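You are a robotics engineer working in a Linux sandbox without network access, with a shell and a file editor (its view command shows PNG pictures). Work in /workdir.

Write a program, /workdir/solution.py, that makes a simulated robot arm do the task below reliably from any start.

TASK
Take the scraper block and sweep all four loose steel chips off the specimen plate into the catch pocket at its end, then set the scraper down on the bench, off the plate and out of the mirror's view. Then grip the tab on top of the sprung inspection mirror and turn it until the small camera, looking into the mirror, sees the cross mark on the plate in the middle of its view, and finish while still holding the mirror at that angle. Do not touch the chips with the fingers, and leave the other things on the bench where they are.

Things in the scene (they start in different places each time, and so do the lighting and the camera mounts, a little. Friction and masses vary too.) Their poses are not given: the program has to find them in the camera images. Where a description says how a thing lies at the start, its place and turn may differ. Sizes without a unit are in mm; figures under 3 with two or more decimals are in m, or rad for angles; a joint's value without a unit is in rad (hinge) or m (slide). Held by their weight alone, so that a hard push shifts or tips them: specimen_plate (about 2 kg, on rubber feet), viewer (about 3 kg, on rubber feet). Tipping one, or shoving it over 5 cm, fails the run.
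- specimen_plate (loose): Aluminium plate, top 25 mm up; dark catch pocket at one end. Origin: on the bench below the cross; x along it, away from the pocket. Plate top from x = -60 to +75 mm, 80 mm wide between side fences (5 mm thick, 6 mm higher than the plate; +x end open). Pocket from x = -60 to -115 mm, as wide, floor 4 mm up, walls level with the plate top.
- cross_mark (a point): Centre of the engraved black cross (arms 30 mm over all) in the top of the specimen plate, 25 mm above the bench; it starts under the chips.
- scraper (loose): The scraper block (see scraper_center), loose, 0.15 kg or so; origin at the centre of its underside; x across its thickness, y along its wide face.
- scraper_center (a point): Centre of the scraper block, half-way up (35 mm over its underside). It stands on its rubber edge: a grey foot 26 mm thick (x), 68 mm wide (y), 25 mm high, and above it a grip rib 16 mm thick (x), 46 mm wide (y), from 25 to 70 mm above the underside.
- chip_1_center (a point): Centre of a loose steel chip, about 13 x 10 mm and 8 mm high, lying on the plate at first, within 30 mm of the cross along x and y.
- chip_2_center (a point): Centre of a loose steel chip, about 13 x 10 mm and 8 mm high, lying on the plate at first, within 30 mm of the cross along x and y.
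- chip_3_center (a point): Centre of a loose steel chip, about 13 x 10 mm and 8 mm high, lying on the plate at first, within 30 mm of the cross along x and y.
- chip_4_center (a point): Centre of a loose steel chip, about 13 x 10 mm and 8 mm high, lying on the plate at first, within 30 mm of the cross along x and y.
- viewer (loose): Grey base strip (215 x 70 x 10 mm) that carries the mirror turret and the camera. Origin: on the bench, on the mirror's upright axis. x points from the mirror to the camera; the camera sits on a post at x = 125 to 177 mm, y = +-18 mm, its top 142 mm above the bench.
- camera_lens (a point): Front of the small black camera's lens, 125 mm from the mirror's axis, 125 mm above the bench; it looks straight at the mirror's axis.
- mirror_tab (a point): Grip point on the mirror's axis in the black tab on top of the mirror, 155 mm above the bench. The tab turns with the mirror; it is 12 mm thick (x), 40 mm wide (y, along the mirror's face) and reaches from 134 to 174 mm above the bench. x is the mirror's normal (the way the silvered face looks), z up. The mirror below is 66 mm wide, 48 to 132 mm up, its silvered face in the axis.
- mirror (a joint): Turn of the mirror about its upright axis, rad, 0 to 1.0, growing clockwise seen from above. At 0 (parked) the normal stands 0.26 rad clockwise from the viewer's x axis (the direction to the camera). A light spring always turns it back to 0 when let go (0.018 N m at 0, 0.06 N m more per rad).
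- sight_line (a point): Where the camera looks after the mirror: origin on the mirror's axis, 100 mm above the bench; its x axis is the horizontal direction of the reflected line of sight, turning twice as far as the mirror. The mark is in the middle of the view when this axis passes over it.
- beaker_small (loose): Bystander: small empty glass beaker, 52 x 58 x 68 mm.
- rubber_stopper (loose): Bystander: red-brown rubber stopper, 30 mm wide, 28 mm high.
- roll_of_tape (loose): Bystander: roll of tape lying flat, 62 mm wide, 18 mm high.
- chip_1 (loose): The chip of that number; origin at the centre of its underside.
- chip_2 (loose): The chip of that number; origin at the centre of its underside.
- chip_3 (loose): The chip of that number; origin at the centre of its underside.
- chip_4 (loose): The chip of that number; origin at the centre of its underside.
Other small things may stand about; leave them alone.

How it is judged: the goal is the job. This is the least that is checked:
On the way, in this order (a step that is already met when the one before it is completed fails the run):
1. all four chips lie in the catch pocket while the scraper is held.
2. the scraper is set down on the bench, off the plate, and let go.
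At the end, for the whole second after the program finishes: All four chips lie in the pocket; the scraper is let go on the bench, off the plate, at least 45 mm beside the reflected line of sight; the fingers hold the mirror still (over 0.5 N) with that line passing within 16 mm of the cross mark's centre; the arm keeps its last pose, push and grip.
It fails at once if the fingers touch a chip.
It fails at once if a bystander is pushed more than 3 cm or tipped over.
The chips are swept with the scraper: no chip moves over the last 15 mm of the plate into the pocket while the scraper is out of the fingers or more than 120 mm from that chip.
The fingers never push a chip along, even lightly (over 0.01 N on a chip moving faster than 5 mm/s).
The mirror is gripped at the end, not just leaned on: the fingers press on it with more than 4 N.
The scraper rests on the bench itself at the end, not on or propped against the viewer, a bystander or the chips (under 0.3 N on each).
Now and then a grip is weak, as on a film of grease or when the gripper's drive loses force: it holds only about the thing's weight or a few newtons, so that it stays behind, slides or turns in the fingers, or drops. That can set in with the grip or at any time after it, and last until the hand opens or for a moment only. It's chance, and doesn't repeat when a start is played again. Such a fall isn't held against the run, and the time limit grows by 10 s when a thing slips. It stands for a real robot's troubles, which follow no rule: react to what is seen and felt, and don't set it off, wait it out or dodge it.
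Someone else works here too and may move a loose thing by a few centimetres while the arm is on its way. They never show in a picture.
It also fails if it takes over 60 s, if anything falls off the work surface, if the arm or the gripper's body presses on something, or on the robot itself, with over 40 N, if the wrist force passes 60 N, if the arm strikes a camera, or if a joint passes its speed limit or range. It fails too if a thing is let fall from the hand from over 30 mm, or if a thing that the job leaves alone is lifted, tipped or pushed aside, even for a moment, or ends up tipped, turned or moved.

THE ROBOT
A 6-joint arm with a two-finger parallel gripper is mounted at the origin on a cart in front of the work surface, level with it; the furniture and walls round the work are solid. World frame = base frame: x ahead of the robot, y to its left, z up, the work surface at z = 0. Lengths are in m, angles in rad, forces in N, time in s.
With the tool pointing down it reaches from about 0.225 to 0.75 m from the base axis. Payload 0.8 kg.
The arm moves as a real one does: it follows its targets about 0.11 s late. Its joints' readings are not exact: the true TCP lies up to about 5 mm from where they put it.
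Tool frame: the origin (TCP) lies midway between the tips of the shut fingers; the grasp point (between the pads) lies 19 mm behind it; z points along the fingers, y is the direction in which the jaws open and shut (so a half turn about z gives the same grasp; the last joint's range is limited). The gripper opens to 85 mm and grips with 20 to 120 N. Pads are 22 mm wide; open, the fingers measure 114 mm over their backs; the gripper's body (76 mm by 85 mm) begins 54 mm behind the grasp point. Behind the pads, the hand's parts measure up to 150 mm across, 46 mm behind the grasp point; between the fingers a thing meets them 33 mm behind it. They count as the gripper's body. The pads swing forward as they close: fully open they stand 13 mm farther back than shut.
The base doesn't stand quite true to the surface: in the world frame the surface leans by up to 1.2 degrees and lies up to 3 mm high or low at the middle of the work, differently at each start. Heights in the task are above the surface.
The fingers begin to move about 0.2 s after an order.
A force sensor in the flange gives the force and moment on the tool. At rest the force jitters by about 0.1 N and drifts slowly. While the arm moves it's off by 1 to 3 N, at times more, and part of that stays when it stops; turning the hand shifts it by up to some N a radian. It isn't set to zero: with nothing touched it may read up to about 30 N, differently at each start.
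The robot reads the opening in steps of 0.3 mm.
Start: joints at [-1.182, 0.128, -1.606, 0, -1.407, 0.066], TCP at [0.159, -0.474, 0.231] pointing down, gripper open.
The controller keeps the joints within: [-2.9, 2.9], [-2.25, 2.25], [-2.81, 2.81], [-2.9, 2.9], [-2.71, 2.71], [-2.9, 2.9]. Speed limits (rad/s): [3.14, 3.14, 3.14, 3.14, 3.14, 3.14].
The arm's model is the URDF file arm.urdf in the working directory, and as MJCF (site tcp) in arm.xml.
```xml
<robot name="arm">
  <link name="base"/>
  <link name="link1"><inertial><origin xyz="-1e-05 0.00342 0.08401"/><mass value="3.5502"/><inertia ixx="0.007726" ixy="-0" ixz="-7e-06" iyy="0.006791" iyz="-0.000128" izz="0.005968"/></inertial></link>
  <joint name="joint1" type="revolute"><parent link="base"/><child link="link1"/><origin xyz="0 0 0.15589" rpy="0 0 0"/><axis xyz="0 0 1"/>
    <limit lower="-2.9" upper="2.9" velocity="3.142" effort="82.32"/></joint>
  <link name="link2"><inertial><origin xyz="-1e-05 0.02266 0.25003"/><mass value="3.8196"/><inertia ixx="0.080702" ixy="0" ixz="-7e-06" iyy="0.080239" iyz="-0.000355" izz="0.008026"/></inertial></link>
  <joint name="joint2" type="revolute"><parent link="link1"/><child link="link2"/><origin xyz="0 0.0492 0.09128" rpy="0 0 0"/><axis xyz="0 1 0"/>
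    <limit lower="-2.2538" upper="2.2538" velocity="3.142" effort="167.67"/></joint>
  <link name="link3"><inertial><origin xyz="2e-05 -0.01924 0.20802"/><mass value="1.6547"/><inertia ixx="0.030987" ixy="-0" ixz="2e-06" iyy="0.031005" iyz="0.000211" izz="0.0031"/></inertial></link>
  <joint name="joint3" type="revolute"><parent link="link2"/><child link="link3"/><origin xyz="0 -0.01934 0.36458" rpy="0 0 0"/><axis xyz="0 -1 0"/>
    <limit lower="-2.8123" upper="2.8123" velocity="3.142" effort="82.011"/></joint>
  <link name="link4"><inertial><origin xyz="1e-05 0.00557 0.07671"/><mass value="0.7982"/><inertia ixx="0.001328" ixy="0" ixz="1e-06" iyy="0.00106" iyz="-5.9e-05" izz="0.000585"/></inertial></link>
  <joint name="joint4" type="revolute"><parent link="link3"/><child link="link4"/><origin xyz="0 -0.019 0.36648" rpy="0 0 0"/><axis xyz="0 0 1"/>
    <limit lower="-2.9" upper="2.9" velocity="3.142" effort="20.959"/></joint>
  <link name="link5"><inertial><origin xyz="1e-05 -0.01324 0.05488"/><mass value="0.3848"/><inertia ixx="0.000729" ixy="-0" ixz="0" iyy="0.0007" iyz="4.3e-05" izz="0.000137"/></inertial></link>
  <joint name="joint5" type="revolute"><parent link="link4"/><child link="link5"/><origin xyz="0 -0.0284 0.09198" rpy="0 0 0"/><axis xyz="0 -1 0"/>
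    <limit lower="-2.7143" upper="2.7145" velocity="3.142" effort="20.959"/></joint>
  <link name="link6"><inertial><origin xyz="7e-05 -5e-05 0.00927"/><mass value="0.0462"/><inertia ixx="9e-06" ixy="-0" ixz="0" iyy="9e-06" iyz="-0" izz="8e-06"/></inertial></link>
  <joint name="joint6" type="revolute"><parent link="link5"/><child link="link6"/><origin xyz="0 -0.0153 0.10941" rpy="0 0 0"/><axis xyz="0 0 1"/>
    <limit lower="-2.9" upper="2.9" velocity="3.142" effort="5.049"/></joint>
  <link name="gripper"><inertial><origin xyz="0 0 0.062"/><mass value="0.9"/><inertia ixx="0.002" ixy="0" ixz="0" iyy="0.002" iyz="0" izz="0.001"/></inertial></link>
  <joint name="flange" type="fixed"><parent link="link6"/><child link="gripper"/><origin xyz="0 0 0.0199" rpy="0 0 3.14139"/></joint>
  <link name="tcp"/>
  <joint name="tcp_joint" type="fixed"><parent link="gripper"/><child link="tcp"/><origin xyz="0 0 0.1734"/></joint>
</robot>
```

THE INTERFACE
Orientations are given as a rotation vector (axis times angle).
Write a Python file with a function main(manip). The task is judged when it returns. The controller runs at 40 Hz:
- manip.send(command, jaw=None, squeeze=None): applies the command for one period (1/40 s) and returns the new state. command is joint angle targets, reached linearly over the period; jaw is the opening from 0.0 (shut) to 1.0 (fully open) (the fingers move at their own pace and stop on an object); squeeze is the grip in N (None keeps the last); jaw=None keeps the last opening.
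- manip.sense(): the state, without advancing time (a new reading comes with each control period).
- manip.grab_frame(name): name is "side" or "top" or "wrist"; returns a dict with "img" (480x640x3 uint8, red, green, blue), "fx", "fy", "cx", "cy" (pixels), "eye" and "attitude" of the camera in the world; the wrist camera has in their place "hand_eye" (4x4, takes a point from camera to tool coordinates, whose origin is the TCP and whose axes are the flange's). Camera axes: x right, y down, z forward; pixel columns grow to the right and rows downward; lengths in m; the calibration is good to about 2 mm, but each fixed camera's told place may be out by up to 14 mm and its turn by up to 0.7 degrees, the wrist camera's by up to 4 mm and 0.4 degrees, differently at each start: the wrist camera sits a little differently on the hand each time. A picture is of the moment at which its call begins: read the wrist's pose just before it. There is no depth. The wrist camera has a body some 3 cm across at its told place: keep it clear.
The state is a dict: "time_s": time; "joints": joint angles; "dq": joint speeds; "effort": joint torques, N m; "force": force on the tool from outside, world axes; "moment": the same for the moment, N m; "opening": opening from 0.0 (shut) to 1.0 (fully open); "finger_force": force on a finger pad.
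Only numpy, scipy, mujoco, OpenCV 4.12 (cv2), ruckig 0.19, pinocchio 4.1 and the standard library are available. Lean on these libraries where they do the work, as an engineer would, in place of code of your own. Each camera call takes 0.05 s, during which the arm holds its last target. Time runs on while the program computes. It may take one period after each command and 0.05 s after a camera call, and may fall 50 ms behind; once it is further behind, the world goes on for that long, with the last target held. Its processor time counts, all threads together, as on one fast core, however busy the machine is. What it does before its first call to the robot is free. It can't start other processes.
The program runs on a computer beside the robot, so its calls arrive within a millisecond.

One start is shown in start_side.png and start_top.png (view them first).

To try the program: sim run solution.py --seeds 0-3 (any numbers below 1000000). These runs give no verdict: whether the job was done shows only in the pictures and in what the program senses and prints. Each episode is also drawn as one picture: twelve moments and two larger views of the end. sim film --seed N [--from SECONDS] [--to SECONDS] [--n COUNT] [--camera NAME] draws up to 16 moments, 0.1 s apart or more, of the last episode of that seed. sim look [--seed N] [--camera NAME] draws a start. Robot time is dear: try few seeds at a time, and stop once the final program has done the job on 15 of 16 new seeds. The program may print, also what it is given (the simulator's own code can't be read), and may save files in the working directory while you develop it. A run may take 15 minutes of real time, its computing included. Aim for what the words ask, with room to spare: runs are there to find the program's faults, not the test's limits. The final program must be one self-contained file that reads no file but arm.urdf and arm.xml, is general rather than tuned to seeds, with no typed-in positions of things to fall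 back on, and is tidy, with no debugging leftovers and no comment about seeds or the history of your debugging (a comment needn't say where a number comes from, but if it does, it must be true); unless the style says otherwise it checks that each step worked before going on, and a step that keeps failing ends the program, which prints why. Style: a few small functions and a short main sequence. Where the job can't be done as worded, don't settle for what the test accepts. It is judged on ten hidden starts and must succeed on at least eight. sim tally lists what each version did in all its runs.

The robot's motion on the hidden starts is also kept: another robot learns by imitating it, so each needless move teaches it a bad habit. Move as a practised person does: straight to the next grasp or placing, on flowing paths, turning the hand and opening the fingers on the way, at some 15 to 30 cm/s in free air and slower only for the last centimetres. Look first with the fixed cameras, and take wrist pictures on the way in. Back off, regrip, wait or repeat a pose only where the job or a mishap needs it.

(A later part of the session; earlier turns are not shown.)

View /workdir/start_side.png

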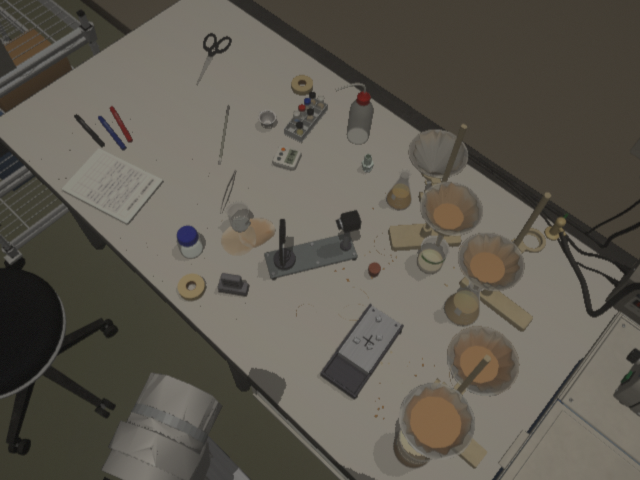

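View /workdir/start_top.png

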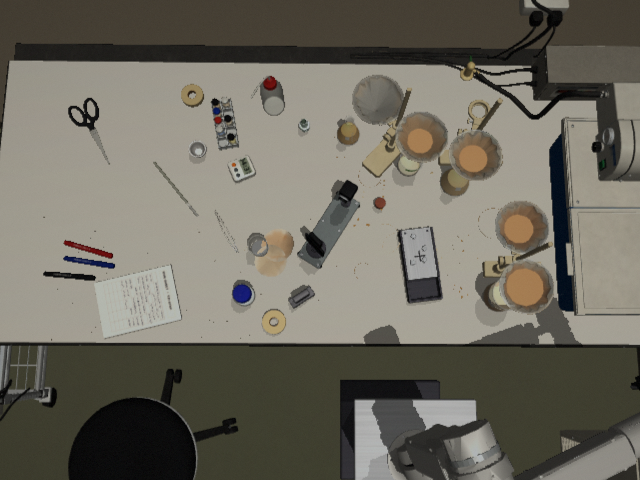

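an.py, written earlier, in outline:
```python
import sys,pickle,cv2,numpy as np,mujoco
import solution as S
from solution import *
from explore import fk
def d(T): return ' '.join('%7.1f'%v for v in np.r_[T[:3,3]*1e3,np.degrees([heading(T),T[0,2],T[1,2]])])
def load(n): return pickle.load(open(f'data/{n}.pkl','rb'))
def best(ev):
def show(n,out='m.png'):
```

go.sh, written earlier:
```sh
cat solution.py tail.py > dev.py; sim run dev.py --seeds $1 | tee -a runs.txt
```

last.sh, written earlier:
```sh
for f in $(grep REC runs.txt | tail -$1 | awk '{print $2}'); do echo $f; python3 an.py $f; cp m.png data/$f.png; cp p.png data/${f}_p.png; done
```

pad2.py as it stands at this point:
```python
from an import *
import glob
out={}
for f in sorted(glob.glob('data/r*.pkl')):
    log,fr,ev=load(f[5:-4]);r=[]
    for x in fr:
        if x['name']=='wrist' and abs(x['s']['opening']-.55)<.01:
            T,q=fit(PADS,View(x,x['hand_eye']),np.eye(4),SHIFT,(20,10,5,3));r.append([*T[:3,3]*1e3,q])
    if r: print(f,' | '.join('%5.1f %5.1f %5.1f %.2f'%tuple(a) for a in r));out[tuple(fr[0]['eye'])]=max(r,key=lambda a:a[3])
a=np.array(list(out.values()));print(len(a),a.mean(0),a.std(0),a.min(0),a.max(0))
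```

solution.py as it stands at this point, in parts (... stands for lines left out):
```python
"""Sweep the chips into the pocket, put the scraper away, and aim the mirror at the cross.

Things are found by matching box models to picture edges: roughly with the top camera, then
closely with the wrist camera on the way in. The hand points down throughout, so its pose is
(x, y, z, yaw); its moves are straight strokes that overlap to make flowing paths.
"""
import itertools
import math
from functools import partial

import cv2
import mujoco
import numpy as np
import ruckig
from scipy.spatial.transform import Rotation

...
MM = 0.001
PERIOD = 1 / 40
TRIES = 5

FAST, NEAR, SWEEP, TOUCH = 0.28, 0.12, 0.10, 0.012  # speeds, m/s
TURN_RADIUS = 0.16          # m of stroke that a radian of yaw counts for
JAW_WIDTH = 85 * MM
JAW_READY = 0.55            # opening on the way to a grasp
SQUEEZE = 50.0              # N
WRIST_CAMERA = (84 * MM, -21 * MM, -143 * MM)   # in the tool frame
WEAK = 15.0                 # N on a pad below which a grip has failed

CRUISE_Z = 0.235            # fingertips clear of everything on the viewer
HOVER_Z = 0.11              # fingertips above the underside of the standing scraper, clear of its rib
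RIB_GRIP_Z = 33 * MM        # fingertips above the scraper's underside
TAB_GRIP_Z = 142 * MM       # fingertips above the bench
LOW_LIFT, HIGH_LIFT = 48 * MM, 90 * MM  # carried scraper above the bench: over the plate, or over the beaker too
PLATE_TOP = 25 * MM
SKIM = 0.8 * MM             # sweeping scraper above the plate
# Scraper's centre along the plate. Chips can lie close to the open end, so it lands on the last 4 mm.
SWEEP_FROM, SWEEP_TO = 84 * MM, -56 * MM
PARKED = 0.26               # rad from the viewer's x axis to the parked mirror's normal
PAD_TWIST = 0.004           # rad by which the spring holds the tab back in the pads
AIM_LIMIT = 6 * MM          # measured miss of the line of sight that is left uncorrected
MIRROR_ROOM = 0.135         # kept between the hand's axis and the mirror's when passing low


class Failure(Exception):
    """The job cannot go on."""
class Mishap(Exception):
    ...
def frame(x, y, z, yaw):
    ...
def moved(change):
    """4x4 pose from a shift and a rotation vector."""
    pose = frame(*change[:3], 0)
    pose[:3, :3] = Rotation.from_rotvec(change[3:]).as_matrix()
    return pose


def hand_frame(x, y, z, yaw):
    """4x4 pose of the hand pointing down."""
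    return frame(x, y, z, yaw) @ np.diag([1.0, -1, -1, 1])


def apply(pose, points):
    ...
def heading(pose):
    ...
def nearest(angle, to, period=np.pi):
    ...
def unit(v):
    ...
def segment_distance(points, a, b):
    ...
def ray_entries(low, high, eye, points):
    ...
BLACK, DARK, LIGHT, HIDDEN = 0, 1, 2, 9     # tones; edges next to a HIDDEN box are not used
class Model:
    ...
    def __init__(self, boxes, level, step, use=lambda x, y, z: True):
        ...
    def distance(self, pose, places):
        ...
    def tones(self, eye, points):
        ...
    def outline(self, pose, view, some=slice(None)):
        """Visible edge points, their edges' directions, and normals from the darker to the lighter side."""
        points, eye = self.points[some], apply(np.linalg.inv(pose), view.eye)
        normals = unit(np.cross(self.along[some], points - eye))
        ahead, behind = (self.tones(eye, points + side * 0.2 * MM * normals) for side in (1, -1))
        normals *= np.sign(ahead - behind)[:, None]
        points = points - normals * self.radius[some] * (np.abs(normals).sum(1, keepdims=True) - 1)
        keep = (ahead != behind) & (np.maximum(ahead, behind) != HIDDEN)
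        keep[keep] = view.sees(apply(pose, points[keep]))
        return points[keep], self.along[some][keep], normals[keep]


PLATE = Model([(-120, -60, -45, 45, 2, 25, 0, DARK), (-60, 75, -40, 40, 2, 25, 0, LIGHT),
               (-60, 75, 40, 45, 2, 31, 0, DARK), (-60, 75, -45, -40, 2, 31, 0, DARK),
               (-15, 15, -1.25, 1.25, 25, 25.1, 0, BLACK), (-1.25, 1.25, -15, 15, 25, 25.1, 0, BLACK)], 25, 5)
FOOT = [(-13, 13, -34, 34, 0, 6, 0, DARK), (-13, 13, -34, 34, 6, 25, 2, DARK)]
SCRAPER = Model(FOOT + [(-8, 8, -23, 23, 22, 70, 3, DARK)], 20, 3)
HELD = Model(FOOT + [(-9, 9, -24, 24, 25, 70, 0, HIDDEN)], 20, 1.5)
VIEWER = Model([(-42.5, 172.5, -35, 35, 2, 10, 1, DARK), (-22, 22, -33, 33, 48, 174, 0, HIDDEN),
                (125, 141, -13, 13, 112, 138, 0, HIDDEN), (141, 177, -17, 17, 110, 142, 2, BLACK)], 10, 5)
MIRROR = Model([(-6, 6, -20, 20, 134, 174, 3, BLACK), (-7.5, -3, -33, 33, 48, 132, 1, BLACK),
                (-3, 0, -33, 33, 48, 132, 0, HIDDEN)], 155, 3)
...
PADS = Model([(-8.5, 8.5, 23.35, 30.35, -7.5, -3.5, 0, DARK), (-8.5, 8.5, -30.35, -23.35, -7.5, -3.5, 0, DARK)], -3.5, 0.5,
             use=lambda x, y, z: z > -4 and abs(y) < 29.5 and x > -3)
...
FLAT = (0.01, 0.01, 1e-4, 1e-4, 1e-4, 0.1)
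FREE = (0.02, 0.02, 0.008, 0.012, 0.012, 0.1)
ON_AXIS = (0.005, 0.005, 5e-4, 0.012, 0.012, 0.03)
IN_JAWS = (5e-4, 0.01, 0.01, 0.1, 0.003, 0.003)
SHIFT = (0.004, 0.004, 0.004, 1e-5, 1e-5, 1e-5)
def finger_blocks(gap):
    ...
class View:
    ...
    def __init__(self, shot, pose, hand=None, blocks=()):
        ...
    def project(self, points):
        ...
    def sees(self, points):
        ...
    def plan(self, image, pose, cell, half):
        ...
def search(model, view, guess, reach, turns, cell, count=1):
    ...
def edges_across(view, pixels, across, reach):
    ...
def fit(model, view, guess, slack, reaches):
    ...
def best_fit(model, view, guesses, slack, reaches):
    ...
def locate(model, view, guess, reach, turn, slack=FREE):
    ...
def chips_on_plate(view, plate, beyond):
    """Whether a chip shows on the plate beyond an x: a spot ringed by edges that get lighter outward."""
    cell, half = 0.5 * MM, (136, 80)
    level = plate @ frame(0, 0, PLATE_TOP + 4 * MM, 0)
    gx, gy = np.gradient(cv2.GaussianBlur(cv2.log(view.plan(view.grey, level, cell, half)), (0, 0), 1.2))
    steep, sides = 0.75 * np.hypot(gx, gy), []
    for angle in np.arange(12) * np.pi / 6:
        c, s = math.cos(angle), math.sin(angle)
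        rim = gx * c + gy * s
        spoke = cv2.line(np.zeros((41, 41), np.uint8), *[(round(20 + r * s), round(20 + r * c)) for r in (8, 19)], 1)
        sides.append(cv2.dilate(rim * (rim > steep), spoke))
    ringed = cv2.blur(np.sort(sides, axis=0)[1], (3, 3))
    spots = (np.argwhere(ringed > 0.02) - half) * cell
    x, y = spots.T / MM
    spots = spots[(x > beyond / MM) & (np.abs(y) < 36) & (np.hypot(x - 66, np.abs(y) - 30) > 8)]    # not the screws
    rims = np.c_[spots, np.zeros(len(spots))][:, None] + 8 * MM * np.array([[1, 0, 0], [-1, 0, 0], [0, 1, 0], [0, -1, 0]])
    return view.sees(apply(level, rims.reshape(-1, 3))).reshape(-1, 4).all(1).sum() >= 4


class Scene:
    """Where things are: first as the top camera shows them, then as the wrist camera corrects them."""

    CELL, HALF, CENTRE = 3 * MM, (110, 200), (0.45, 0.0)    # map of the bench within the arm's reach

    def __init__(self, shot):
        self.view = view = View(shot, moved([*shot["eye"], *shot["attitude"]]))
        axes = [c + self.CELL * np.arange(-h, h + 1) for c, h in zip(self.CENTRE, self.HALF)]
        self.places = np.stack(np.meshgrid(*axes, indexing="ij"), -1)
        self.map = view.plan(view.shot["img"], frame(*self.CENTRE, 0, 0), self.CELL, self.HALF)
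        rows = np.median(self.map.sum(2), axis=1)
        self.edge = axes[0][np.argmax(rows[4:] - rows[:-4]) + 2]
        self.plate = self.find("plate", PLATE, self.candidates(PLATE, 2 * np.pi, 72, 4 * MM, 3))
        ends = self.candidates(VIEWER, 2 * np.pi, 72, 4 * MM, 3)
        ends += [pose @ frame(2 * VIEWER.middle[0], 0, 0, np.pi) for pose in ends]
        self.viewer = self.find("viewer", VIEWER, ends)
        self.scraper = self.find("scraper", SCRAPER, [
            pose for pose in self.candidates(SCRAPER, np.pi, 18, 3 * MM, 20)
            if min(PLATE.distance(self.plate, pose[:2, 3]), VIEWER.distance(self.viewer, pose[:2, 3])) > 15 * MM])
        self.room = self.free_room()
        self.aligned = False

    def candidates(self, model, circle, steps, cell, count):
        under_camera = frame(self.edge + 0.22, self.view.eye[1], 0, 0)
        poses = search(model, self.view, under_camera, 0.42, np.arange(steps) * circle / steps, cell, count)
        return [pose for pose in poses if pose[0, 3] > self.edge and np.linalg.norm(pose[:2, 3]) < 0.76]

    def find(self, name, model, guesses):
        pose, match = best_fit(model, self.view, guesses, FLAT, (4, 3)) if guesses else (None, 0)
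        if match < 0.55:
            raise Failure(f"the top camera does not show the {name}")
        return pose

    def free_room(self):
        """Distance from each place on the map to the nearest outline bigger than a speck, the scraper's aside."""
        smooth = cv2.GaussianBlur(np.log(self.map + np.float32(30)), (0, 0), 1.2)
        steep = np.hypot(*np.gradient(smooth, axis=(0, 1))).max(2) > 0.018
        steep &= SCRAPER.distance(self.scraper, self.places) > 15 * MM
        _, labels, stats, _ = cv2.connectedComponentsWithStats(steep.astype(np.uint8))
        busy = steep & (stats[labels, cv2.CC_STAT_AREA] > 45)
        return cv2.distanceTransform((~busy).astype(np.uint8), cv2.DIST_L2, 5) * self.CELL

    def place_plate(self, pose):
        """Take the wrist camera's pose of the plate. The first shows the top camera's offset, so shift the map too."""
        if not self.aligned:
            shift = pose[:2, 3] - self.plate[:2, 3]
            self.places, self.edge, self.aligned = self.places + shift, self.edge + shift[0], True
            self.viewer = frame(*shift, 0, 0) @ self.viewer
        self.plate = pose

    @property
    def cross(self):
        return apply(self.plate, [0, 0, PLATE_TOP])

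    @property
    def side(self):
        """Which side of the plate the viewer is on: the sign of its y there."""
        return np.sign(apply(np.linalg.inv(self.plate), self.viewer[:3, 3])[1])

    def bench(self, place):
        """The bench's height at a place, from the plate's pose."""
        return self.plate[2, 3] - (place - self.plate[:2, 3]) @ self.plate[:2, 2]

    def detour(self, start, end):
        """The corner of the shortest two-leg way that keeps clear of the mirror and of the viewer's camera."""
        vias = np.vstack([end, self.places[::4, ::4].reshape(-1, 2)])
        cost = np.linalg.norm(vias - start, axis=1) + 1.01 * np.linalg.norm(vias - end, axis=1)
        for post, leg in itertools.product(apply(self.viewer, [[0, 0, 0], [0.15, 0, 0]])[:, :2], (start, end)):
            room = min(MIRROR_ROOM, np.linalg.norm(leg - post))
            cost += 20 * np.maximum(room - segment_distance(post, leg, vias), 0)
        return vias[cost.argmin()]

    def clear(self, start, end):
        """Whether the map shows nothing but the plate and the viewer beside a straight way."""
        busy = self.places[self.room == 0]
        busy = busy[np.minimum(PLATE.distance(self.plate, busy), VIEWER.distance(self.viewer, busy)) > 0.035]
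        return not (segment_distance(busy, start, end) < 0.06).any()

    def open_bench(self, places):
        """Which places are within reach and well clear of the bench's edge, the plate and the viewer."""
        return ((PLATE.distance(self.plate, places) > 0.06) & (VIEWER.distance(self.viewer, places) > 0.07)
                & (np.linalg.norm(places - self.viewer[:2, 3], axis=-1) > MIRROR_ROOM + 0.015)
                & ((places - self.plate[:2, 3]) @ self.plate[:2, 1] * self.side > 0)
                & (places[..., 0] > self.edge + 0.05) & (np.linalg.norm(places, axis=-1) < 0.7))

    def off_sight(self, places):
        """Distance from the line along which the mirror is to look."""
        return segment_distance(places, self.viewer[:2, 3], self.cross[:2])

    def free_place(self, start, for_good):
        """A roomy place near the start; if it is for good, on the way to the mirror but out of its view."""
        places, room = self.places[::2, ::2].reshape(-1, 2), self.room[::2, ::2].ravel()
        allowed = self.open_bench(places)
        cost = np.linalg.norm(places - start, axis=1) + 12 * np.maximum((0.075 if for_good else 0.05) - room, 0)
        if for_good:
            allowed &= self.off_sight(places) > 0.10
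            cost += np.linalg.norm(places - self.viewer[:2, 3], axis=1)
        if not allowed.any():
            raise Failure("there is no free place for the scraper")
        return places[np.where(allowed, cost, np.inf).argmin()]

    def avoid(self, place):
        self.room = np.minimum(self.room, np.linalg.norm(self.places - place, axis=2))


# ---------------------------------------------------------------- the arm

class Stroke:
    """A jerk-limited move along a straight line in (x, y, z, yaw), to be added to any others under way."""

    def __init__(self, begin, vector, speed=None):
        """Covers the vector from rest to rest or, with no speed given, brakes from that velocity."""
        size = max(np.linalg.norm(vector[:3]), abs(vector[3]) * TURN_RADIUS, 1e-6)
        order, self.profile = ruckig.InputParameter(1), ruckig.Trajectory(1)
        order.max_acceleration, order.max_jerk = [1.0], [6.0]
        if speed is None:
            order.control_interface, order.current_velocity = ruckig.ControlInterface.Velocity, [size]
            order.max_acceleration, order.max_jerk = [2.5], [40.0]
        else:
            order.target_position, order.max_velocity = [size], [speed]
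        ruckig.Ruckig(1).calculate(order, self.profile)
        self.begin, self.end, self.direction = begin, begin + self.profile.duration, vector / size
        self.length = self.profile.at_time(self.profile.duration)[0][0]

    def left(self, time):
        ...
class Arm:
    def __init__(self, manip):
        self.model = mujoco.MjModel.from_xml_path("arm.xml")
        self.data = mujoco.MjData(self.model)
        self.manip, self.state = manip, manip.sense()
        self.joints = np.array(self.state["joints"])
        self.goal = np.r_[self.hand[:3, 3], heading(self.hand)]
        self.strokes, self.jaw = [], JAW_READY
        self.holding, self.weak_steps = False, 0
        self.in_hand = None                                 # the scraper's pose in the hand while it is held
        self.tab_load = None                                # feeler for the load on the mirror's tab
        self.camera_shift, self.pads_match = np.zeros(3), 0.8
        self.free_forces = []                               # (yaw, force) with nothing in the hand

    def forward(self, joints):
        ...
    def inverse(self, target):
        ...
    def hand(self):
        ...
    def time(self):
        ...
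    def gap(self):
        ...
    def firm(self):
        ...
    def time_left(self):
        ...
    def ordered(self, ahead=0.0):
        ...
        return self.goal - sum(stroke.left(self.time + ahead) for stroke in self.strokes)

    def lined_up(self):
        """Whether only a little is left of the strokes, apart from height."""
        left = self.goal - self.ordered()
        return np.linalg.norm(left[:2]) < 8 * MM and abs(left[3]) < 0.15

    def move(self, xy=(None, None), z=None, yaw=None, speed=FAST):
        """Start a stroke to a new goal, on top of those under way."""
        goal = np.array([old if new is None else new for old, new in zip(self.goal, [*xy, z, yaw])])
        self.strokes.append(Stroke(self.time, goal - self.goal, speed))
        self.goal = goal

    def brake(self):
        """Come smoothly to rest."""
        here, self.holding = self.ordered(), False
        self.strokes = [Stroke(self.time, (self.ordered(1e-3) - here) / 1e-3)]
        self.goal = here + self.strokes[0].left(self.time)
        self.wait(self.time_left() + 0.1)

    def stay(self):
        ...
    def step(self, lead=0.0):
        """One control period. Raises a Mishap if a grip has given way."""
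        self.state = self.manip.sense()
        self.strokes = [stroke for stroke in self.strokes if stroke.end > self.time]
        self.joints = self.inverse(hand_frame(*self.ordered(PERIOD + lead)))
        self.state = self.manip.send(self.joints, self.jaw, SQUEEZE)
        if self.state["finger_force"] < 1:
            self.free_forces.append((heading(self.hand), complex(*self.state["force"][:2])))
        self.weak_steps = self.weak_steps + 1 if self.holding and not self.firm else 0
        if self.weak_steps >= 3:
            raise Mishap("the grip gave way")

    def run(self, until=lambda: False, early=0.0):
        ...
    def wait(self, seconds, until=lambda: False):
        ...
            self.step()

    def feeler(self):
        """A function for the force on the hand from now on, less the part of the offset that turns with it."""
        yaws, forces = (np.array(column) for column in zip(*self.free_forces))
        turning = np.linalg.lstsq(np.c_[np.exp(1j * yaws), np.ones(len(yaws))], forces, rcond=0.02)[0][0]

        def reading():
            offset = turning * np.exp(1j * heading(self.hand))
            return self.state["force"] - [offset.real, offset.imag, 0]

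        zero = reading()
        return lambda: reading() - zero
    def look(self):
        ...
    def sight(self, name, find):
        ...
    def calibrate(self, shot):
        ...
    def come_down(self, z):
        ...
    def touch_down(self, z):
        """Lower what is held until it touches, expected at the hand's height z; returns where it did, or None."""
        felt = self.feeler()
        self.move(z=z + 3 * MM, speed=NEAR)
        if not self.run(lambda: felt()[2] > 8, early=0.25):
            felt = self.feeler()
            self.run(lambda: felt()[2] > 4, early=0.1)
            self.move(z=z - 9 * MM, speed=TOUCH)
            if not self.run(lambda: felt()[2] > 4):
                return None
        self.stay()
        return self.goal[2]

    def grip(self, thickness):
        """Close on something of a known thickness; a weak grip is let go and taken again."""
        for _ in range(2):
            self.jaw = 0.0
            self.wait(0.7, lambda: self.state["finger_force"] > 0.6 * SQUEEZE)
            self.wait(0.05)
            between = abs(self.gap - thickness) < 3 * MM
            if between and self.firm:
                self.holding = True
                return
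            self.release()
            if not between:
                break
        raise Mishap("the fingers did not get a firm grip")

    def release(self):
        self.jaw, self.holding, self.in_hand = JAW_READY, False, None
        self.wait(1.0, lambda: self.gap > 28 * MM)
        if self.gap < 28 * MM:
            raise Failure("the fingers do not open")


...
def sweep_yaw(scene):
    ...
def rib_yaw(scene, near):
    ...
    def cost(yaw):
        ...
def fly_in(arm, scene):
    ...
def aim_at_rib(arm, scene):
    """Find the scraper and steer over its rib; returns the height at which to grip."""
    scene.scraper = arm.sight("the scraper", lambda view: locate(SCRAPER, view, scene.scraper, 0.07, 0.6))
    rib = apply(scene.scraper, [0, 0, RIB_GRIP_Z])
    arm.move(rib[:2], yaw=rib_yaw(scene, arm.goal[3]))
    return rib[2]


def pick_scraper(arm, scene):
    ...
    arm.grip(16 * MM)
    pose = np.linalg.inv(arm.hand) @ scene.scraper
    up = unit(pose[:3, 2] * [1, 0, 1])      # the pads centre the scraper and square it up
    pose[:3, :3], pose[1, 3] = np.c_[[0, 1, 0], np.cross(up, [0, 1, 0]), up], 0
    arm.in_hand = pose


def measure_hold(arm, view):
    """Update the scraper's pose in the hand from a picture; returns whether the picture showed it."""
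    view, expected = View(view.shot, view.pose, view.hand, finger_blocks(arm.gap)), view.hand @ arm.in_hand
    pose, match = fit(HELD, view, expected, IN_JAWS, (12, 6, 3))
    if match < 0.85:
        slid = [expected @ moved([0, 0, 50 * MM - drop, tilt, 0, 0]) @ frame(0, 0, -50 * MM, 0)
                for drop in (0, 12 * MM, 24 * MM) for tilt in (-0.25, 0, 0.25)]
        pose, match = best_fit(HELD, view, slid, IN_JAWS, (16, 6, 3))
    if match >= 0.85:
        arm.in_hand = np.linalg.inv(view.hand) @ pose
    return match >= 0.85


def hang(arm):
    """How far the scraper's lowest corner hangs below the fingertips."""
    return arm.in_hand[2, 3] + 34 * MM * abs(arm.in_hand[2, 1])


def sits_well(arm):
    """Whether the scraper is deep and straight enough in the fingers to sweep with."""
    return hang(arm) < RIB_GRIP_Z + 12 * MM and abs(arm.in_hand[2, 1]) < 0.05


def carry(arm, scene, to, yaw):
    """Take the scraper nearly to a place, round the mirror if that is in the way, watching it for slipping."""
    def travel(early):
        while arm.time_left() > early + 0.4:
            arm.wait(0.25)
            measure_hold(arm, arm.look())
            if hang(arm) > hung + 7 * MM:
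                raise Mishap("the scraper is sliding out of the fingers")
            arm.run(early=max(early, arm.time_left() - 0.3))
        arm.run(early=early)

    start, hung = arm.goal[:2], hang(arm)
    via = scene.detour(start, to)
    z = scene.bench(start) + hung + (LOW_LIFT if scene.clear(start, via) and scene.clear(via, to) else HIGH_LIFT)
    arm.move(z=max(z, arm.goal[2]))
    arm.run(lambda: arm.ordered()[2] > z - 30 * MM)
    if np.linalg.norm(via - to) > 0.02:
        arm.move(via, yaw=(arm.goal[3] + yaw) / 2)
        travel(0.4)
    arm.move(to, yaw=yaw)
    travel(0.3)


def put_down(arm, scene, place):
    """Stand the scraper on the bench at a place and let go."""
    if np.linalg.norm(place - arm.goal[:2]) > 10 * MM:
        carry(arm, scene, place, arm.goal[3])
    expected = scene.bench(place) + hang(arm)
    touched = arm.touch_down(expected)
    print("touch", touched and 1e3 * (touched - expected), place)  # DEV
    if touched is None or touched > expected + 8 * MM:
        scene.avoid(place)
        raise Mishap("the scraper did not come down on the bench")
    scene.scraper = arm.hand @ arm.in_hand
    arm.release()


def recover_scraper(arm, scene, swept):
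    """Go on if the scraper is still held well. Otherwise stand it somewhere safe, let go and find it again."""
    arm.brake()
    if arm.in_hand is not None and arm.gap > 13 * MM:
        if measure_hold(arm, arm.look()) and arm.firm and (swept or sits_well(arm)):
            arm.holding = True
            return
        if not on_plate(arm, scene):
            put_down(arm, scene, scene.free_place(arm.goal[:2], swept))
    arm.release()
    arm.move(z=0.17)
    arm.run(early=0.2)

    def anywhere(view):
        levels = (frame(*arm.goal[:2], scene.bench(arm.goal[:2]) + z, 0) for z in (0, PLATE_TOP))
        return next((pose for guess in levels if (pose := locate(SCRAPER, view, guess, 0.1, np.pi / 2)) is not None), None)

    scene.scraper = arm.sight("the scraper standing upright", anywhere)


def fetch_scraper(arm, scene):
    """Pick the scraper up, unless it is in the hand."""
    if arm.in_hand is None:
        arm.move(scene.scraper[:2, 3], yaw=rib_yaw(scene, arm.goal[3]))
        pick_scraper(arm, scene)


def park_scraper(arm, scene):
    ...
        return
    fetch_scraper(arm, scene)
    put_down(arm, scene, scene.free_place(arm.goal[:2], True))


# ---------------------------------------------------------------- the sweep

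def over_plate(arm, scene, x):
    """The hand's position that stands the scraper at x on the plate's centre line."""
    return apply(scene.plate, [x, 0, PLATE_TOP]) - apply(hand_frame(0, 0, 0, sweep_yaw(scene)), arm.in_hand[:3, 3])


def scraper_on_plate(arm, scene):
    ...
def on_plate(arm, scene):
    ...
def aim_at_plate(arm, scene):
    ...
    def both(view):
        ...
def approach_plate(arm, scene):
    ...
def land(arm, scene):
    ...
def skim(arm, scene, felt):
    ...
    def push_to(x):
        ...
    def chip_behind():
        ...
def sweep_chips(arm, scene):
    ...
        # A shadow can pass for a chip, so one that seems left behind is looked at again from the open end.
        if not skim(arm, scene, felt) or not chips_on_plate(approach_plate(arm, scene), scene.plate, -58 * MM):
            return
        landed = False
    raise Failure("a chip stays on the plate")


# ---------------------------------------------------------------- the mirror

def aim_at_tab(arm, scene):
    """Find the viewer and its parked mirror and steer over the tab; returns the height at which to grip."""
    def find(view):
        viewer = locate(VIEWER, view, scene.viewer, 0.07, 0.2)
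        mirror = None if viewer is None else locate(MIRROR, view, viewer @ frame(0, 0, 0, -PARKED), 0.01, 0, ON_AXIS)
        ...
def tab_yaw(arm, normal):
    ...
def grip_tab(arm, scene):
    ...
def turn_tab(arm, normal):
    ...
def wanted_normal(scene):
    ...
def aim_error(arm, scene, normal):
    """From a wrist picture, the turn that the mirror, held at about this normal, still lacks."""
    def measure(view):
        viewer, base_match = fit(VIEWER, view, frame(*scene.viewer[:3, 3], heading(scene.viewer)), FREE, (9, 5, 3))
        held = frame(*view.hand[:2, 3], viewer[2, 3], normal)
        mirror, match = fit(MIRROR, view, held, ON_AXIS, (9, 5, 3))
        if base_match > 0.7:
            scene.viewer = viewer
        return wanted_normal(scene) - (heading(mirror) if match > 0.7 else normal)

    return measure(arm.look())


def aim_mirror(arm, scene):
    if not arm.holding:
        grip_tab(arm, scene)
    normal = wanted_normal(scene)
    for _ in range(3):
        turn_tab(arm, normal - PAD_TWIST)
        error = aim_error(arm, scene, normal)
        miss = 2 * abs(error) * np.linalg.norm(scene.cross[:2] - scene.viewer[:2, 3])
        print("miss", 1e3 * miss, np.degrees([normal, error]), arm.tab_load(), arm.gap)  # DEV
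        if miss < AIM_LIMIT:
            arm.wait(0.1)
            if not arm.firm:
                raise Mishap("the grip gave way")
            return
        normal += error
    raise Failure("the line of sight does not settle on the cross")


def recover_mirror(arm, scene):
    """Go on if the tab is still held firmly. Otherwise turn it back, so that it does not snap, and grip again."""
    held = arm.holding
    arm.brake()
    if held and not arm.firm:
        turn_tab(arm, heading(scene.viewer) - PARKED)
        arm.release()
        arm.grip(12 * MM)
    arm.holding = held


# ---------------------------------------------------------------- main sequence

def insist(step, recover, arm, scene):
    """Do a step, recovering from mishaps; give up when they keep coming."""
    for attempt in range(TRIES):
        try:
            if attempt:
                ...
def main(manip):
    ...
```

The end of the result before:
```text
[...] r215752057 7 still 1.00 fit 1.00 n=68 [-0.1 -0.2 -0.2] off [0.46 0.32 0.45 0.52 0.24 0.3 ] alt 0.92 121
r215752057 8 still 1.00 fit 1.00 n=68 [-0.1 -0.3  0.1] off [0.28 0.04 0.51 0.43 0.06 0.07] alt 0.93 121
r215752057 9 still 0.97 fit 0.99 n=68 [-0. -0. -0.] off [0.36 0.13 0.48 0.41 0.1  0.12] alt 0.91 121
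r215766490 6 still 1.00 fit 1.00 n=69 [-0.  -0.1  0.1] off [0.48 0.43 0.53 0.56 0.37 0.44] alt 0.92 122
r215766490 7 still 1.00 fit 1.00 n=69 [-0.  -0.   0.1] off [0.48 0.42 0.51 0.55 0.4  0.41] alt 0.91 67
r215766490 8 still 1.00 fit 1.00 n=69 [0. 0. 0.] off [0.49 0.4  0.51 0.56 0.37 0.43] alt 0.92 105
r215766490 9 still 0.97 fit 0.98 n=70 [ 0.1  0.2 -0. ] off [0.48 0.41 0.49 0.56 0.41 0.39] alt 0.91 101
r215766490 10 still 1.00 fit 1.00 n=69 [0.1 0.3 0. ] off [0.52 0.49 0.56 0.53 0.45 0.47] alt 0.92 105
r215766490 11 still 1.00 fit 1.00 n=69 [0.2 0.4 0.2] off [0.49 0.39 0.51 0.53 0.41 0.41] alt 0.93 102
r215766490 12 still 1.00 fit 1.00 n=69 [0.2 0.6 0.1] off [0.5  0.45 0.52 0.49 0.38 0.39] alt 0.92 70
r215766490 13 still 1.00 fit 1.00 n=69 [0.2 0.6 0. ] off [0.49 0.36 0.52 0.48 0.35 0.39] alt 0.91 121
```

```bash
cd /workdir; python3 -c "
import cv2,numpy as np
cv2.imwrite('m.png',np.vstack([cv2.imread('data/%s_p.png'%n)[300:] for n in ('r215719674','r215710934')]))"
cat > dims3.py <<'E'
from an import *
import glob
exec(open('dims.py').read().split("data={}")[0].split("split()\n")[1])
D=[]
for f in sorted(glob.glob('data/r*.pkl'))[:8]+['data/r215720277.pkl','data/r215752057.pkl']:
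    log,fr,ev=load(f[5:-4])
    for name,k,pose,hand,blocks,g,T,q in best(ev):
        if name=='PLATE' and k and q>.95: D.append((View(fr[k],pose,hand,blocks/MM),T))
def mk(p): return Model([(p[0],-60,-p[1],p[1],p[2],25,p[6],DARK),(-60,75,-40,40,p[2],25,0,LIGHT),(-60,75,p[5],p[3],p[2],p[4],p[6],DARK),(-60,75,-p[3],-p[5],p[2],p[4],p[6],DARK),(-15,15,-p[7],p[7],25,25.1,0,BLACK),(-p[7],p[7],-15,15,25,25.1,0,BLACK)],25,5)
p=np.array([-120,45,2,45,31,40,0,1.25]);r=lambda p:[cost(mk(p),v,frame(*T[:3,3],heading(T)),FREE) for v,T in D];f=lambda p:np.mean([c for c,_ in r(p)]);c=f(p);print(len(D),c);z0=np.array([T[2,3] for _,T in r(p)])
for st in(1,.5,.25):
    for i in (0,2,4,6,7,1,3):
        for sg in(1,-1):
            while True:
                q=p.copy();q[i]+=sg*st;c2=f(q)
                if c2<c-2e-3:p,c=q,c2
                else:break
print(p,c,1e3*(np.array([T[2,3] for _,T in r(p)])-z0).mean())
E
python3 dims3.py
```

View /workdir/m.png

```text
15 0.23156642609240138
[-120.5    45.      1.5    45.     30.75   40.      0.      1.5 ] 0.1899536423263891 -0.09016353825678407
```

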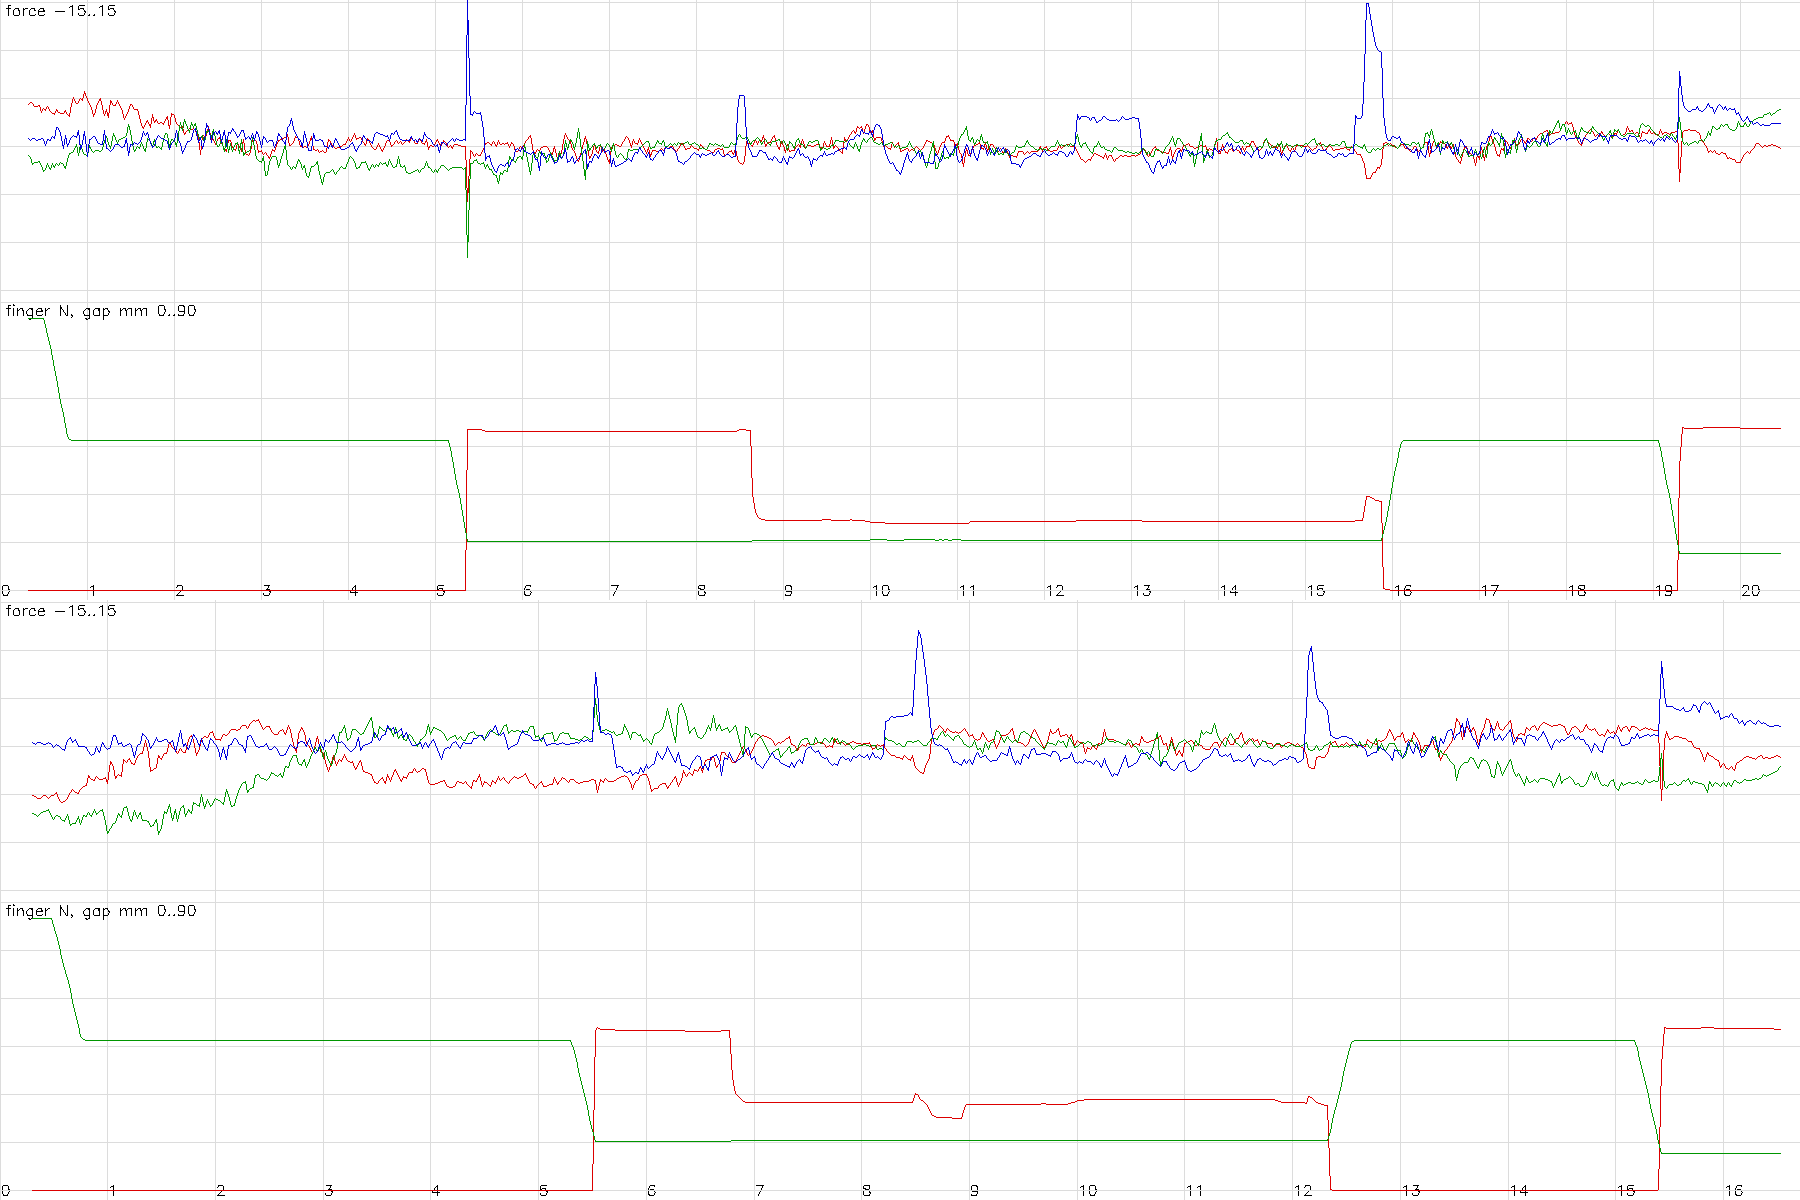

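```bash
cd /workdir; python3 - <<'E'
s=open('solution.py').read()
def rep(a,b):
    global s
    assert a in s,a
    s=s.replace(a,b)
def between(a,b,new):
    global s
    i=s.index(a);j=s.index(b,i);s=s[:i]+new+s[j:]
rep('''The hand points down throughout, so its pose is
(x, y, z, yaw); its moves''','''The hand points down, or leans back to sweep, so its pose
is (x, y, z, yaw, lean); its moves''')
rep("WEAK = 15.0                 # N on a pad below which a grip has failed","WEAK = 19.0                 # N on a pad below which a grip is not to be trusted")
between("# Scraper's centre along","PARKED =",'''LEAN = 0.3                  # rad; keeps the wrist back from tall things beyond the plate
# The scraper's front edge along the plate. Chips can lie close to the open end, so it lands on the last 4 mm.
SWEEP_FROM, SWEEP_TO = 71.5 * MM, -66 * MM
''')
rep("PAD_TWIST = 0.004","PAD_TWIST = 0.003")
between("def hand_frame","def apply",'''def hand_frame(x, y, z, yaw, lean=0.0):
    """4x4 pose of the hand, pointing down but for a lean about its x axis."""
    return frame(x, y, z, yaw) @ moved([0, 0, 0, np.pi + lean, 0, 0])


''')
rep("(-15, 15, -1.25, 1.25, 25, 25.1, 0, BLACK), (-1.25, 1.25, -15, 15, 25, 25.1, 0, BLACK)","(-15, 15, -1.5, 1.5, 25, 25.1, 0, BLACK), (-1.5, 1.5, -15, 15, 25, 25.1, 0, BLACK)")
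rep("SHIFT = (","FIXED = (1e-5,) * 6\nSHIFT = (")
rep("a straight line in (x, y, z, yaw)","a straight line in (x, y, z, yaw, lean)")
rep("abs(vector[3]) * TURN_RADIUS","np.abs(vector[3:]).max() * TURN_RADIUS")
rep("heading(self.hand)]\n        self.strokes","heading(self.hand), 0.0]\n        self.strokes")
rep("        self.holding, self.weak_steps = False, 0\n","        self.least_grip, self.weak_steps = 0.0, 0           # pad force below which a step raises a Mishap\n")
rep("yaw=None, speed=FAST):","yaw=None, lean=None, speed=FAST):");rep("[*xy, z, yaw])","[*xy, z, yaw, lean])")
rep("here, self.holding = self.ordered(), False","here, self.least_grip = self.ordered(), 0.0")
rep("if self.holding and not self.firm else 0",'if self.state["finger_force"] < self.least_grip else 0')
rep("                self.holding = True\n","                self.least_grip = WEAK\n")
rep("self.jaw, self.holding, self.in_hand = JAW_READY, False, None","self.jaw, self.least_grip = JAW_READY, 0.0")
rep('''        if self.state["finger_force"] < 1:
''','''        self.recent_forces.append(self.state["force"])
        if self.state["finger_force"] < 1:
''')
rep("        self.free_forces = [] ","        self.recent_forces = deque(maxlen=4)\n        self.free_forces = [] ")
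rep("import math\n","import math\nfrom collections import deque\n")
between("        def reading():","    def look(",'''        def corrected(force):
            offset = turning * np.exp(1j * heading(self.hand))
            return force - [offset.real, offset.imag, 0]

        zero = corrected(np.mean(self.recent_forces, axis=0))
        return lambda: corrected(self.state["force"]) - zero

''')
rep("felt()[2] > 4, early=0.1","felt()[2] > 3.3, early=0.1");rep("lambda: felt()[2] > 4):","lambda: felt()[2] > 3.3):");rep("z - 9 * MM","z - 14 * MM")
rep("(np.linalg.norm(places, axis=-1) < 0.7))","(np.linalg.norm(places, axis=-1) < 0.62))")
rep("Which places are within reach and well clear","Which places are in the near part of the bench, well clear")
rep("well clear of the bench's edge","well clear of its edge")
rep('''    def place_plate(self, pose):''','''    def place_scraper(self, pose):
        """Take the wrist camera's pose of the scraper; until the plate is seen, it gives the bench's height."""
        if not self.aligned:
            self.plate[2, 3] = self.viewer[2, 3] = pose[2, 3] + 2 * MM
        self.scraper = pose

    def place_plate(self, pose):''')
rep('''    scene.scraper = arm.sight("the scraper", lambda view: locate(SCRAPER, view, scene.scraper, 0.07, 0.6))
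''','''    scene.scraper = arm.sight("the scraper", lambda view: locate(SCRAPER, view, scene.scraper, 0.07, 0.6))
    scene.level_with(scene.scraper)
''')
between("    def place_scraper","    def place_plate",'''    def level_with(self, scraper):
        """Until the wrist camera has seen the plate, the scraper gives the bench's height."""
        if not self.aligned and scraper[2, 3] < PLATE_TOP / 2:
            self.plate[2, 3] = self.viewer[2, 3] = scraper[2, 3] + 2 * MM

''')
between("def measure_hold","def hang",'''def measure_hold(arm, view):
    """Check the scraper's pose in the hand against a picture; returns whether it is confirmed or found anew."""
    view, expected = View(view.shot, view.pose, view.hand, finger_blocks(arm.gap)), view.hand @ arm.in_hand
    pose, match = fit(HELD, view, expected, IN_JAWS, (12, 6, 3))
    if match < 0.975:
        if fit(HELD, view, expected, FIXED, (3,))[1] > 0.76:
            return True
        slid = [expected @ moved([0, 0, 50 * MM - drop, tilt, 0, 0]) @ frame(0, 0, -50 * MM, 0)
                for drop in (0, 12 * MM, 24 * MM) for tilt in (-0.25, 0, 0.25)]
        pose, match = best_fit(HELD, view, slid, IN_JAWS, (16, 6, 3))
    if match >= 0.975:
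        arm.in_hand = np.linalg.inv(view.hand) @ pose
    return match >= 0.975


''')
rep("def carry(arm, scene, to, yaw):","def carry(arm, scene, to, yaw, lean=0.0):")
rep('''    arm.move(z=max(z, arm.goal[2]))
''','''    arm.move(z=max(z, arm.goal[2]))
''')
rep('''        arm.move(via, yaw=(arm.goal[3] + yaw) / 2)''','''        arm.move(via, yaw=(arm.goal[3] + yaw) / 2, lean=0.0)''')
rep('''    arm.move(to, yaw=yaw)
    travel''','''    arm.move(to, yaw=yaw, lean=lean)
    travel''')
rep('''    if np.linalg.norm(place - arm.goal[:2]) > 10 * MM:''','''    if np.linalg.norm(place - arm.goal[:2]) > 10 * MM or abs(arm.goal[4]) > 0.01:''')
rep('''    scene.scraper = arm.hand @ arm.in_hand
    arm.release()''','''    scene.scraper, arm.in_hand = arm.hand @ arm.in_hand, None
    arm.release()''')
between("    arm.brake()\n    if arm.in_hand is not None","    def anywhere",'''    arm.brake()
    if arm.in_hand is not None and arm.gap > 13 * MM:
        if measure_hold(arm, arm.look()) and arm.firm and (swept or sits_well(arm)):
            arm.least_grip = WEAK
            return
        arm.least_grip = 1.0
        put_down(arm, scene, scene.free_place(arm.goal[:2], swept))
        if swept:
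            return
    arm.in_hand = None
    arm.release()
    arm.move(z=0.17 if abs(arm.goal[4]) < 0.01 else 0.12)
    arm.run(early=0.2)

''')
rep("arm.move(scene.scraper[:2, 3], yaw=rib_yaw(scene, arm.goal[3]))","arm.move(scene.scraper[:2, 3], yaw=rib_yaw(scene, arm.goal[3]), lean=0.0)")
between("def over_plate","# ---------------------------------------------------------------- the mirror",'''def blade(arm, scene):
    """The middle of the scraper's front edge, in the tool frame."""
    return apply(arm.in_hand, [-scene.side * 13 * MM, 0, 0])


def blade_x(arm, scene):
    """Where that edge is along the plate."""
    return apply(np.linalg.inv(scene.plate) @ arm.hand, blade(arm, scene))[0]


def over_plate(arm, scene, x, lean=LEAN):
    """The hand's pose that sets the scraper's front edge across the plate at x."""
    turn = sweep_yaw(scene), -scene.side * lean
    return np.r_[apply(scene.plate, [x, 0, PLATE_TOP]) - apply(hand_frame(0, 0, 0, *turn), blade(arm, scene)), turn]


def aim_at_plate(arm, scene):
    """Find the plate and the scraper in one picture and steer over the open end; returns the picture."""
    def both(view):
        plate = locate(PLATE, view, scene.plate, 0.06, 0.25)
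        if plate is None or not view.sees(apply(plate, [[0, 0, PLATE_TOP]]))[0]:
            return None
        scene.place_plate(plate)
        return view

    view = arm.sight("the plate", both)
    measure_hold(arm, view)
    start = over_plate(arm, scene, SWEEP_FROM)
    arm.move(start[:2], start[2] + 16 * MM, start[3])
    return view


def approach_plate(arm, scene):
    """Bring the scraper to just above the plate's open end; returns a picture of the plate from there."""
    short = over_plate(arm, scene, SWEEP_FROM - 20 * MM)    # not past the end until the wrist camera has seen it
    carry(arm, scene, short[:2], *short[3:])
    arm.run(early=0.25)
    aim_at_plate(arm, scene)
    arm.run(early=0.22)
    view = aim_at_plate(arm, scene)
    if not sits_well(arm):
        raise Mishap("the scraper has shifted in the fingers")
    return view


def land(arm, scene):
    arm.least_grip = 1.0    # on the plate even a weak grip will do
    arm.run(lambda: np.linalg.norm((arm.goal - arm.ordered())[:2]) < 2 * MM)
    expected = over_plate(arm, scene, SWEEP_FROM)[2]
    touched = arm.touch_down(expected)
    print("land", touched and 1e3 * (touched - expected))  # DEV
    if touched is None or touched > expected + 5 * MM:
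        raise Mishap("the scraper did not land on the plate")


def regrip_on_plate(arm, scene):
    """Stand the scraper on the plate by the pocket and take a fresh grip."""
    upright = over_plate(arm, scene, SWEEP_TO + 12 * MM, lean=0.0)
    height = arm.goal[2] + upright[2] - over_plate(arm, scene, SWEEP_TO)[2]
    arm.move(upright[:2], height, lean=0.0, speed=NEAR)
    arm.run()
    arm.release()
    arm.grip(16 * MM)


def skim(arm, scene, felt):
    """Skim the plate up to the pocket and lift off; returns whether a chip seems to be left behind."""
    def push_to(x):
        while arm.time_left() > 0.12 and blade_x(arm, scene) > x:
            arm.step()
            if felt()[2] > 4.5:
                arm.goal[2] += 0.1 * MM
            if np.linalg.norm(felt()[:2]) > 16:
                arm.stay()
                arm.move(z=arm.goal[2] + 20 * MM, speed=NEAR)
                arm.run()
                raise Mishap("the scraper jammed")

    def chip_behind():
        behind = blade_x(arm, scene) + 26 * MM
        return chips_on_plate(arm.look(), scene.plate, behind)

    start, end = over_plate(arm, scene, SWEEP_FROM), over_plate(arm, scene, SWEEP_TO)
    arm.goal[2] += SKIM
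    arm.move(end[:2], arm.goal[2] + end[2] - start[2], speed=SWEEP)
    push_to(-10 * MM)
    missed = chip_behind()
    push_to(SWEEP_TO)
    if not arm.firm:
        regrip_on_plate(arm, scene)
    arm.least_grip = WEAK
    arm.move(z=arm.goal[2] + 35 * MM)
    arm.run(early=0.3)
    return chip_behind() or missed


def sweep_chips(arm, scene):
    """Sweep until the plate is clear."""
    fetch_scraper(arm, scene)
    for attempt in range(3):
        view = approach_plate(arm, scene)
        # A shadow can pass for a chip, so one that seemed left behind is looked for again from here.
        if attempt and not chips_on_plate(view, scene.plate, -58 * MM):
            return
        felt = arm.feeler()
        land(arm, scene)
        if not skim(arm, scene, felt):
            return
    raise Failure("a chip stays on the plate")


''')
rep("    if not arm.holding:\n","    if not arm.least_grip:\n")
between("def recover_mirror","# ---------------------------------------------------------------- main",'''def recover_mirror(arm, scene):
    """Go on if the tab is still held firmly. Otherwise turn it back, so that it does not snap, and grip again."""
    held = arm.least_grip > 0
    arm.brake()
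    if held and arm.firm:
        arm.least_grip = WEAK
    elif held:
        turn_tab(arm, heading(scene.viewer) - PARKED)
        arm.release()
        arm.grip(12 * MM)


''')
between("    def measure(view):","def aim_mirror",'''    view = arm.look()
    viewer, match = fit(VIEWER, view, frame(*scene.viewer[:3, 3], heading(scene.viewer)), FREE, (9, 5, 3))
    if match > 0.7:
        scene.viewer = viewer
    mirror, match = fit(MIRROR, view, frame(*view.hand[:2, 3], scene.viewer[2, 3], normal), ON_AXIS, (9, 5, 3))
    return wanted_normal(scene) - (heading(mirror) if match > 0.7 else normal)


''')
open('solution.py','w').write(s)
E
sh go.sh 7,10,25,27,28,12 | grep -v drawn; sh last.sh 6 > last.txt
```

```text
seed 7: ran (18.58 s, 0.26 s of it while the program computed)
  peaks (forces smoothed over 0.04 s; joint_speed as a share of its limit): {'wrist_N': 10.82, 'joint_speed': 0.39}
  printed:
    land -3.1458723324363986
    touch -1.8495208994988368 [0.45221907 0.2398704 ]
    miss 0.18416618015328007 [-5.02860877e+01 -1.50886119e-02] [-2.37675593  2.2311691   2.88767021] 0.01134162763466042
    Done: the plate is clear, the scraper is put away and the mirror is held on the cross.
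    REC r216050468 t=17.1
seed 10: ran (17.67 s, 0.27 s of it while the program computed)
  peaks (forces smoothed over 0.04 s; joint_speed as a share of its limit): {'wrist_N': 8.92, 'joint_speed': 0.59}
  printed:
    land -3.4405031634468024
    touch -0.6128010137917348 [0.43270206 0.14800081]
    miss 0.6460380427951186 [-6.08008800e+01  4.79012456e-02] [-2.82821261  3.20528357  1.62761344] 0.011605386416861829
    Done: the plate is clear, the scraper is put away and the mirror is held on the cross.
    REC r216044417 t=16.2
seed 25: ran (18.47 s, 0.29 s of it while the program computed)
  peaks (forces smoothed over 0.04 s; joint_speed as a share of its limit): {'wrist_N': 8.01, 'joint_speed': 0.41}
  printed:
    land -3.4620747524388222
    touch 0.37392196192251315 [0.41150109 0.06487203]
    miss 0.5463744047222556 [-6.40103105e+01  4.28720196e-02] [-1.54981953  1.42198866  1.88362732] 0.01134162763466042
    Done: the plate is clear, the scraper is put away and the mirror is held on the cross.
    REC r216049680 t=17.0
seed 27: ran (18.94 s, 0.27 s of it while the program computed)
  peaks (forces smoothed over 0.04 s; joint_speed as a share of its limit): {'wrist_N': 10.64, 'joint_speed': 0.45}; upsets: ['scraper was moved 32 mm at 3.3 s']
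  printed:
    land -3.1583078145115824
    touch -3.596926533087984 [0.41574921 0.20726196]
    miss 0.9924930560628245 [-45.62623439   0.11992398] [-1.99252268  2.07845292  2.59034192] 0.01134162763466042
    Done: the plate is clear, the scraper is put away and the mirror is held on the cross.
    REC r216047640 t=17.5
seed 28: ran (17.87 s, 0.23 s of it while the program computed)
  peaks (forces smoothed over 0.04 s; joint_speed as a share of its limit): {'wrist_N': 11.32, 'joint_speed': 0.53}
  printed:
    land -2.5567886983559607
    touch -5.352872129392318 [0.4187705  0.22293693]
    miss 5.426723522284485 [-46.64478681   0.59879709] [-1.11250022 -1.03051955  2.6379714 ] 0.01134162763466042
    Done: the plate is clear, the scraper is put away and the mirror is held on the cross.
    REC r216073281 t=16.4
seed 12: ran (18.46 s, 0.26 s of it while the program computed)
  peaks (forces smoothed over 0.04 s; joint_speed as a share of its limit): {'wrist_N': 12.48, 'joint_speed': 0.36}
  printed:
    land -3.5236724398591197
    touch -6.0906352807613 [0.39211895 0.2115102 ]
    miss 0.04344214930690082 [-5.33156248e+01  6.88182836e-03] [-1.3615277   0.24506338  1.04701252] 0.01134162763466042
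    Done: the plate is clear, the scraper is put away and the mirror is held on the cross.
    REC r216075511 t=17.0
6 run
```

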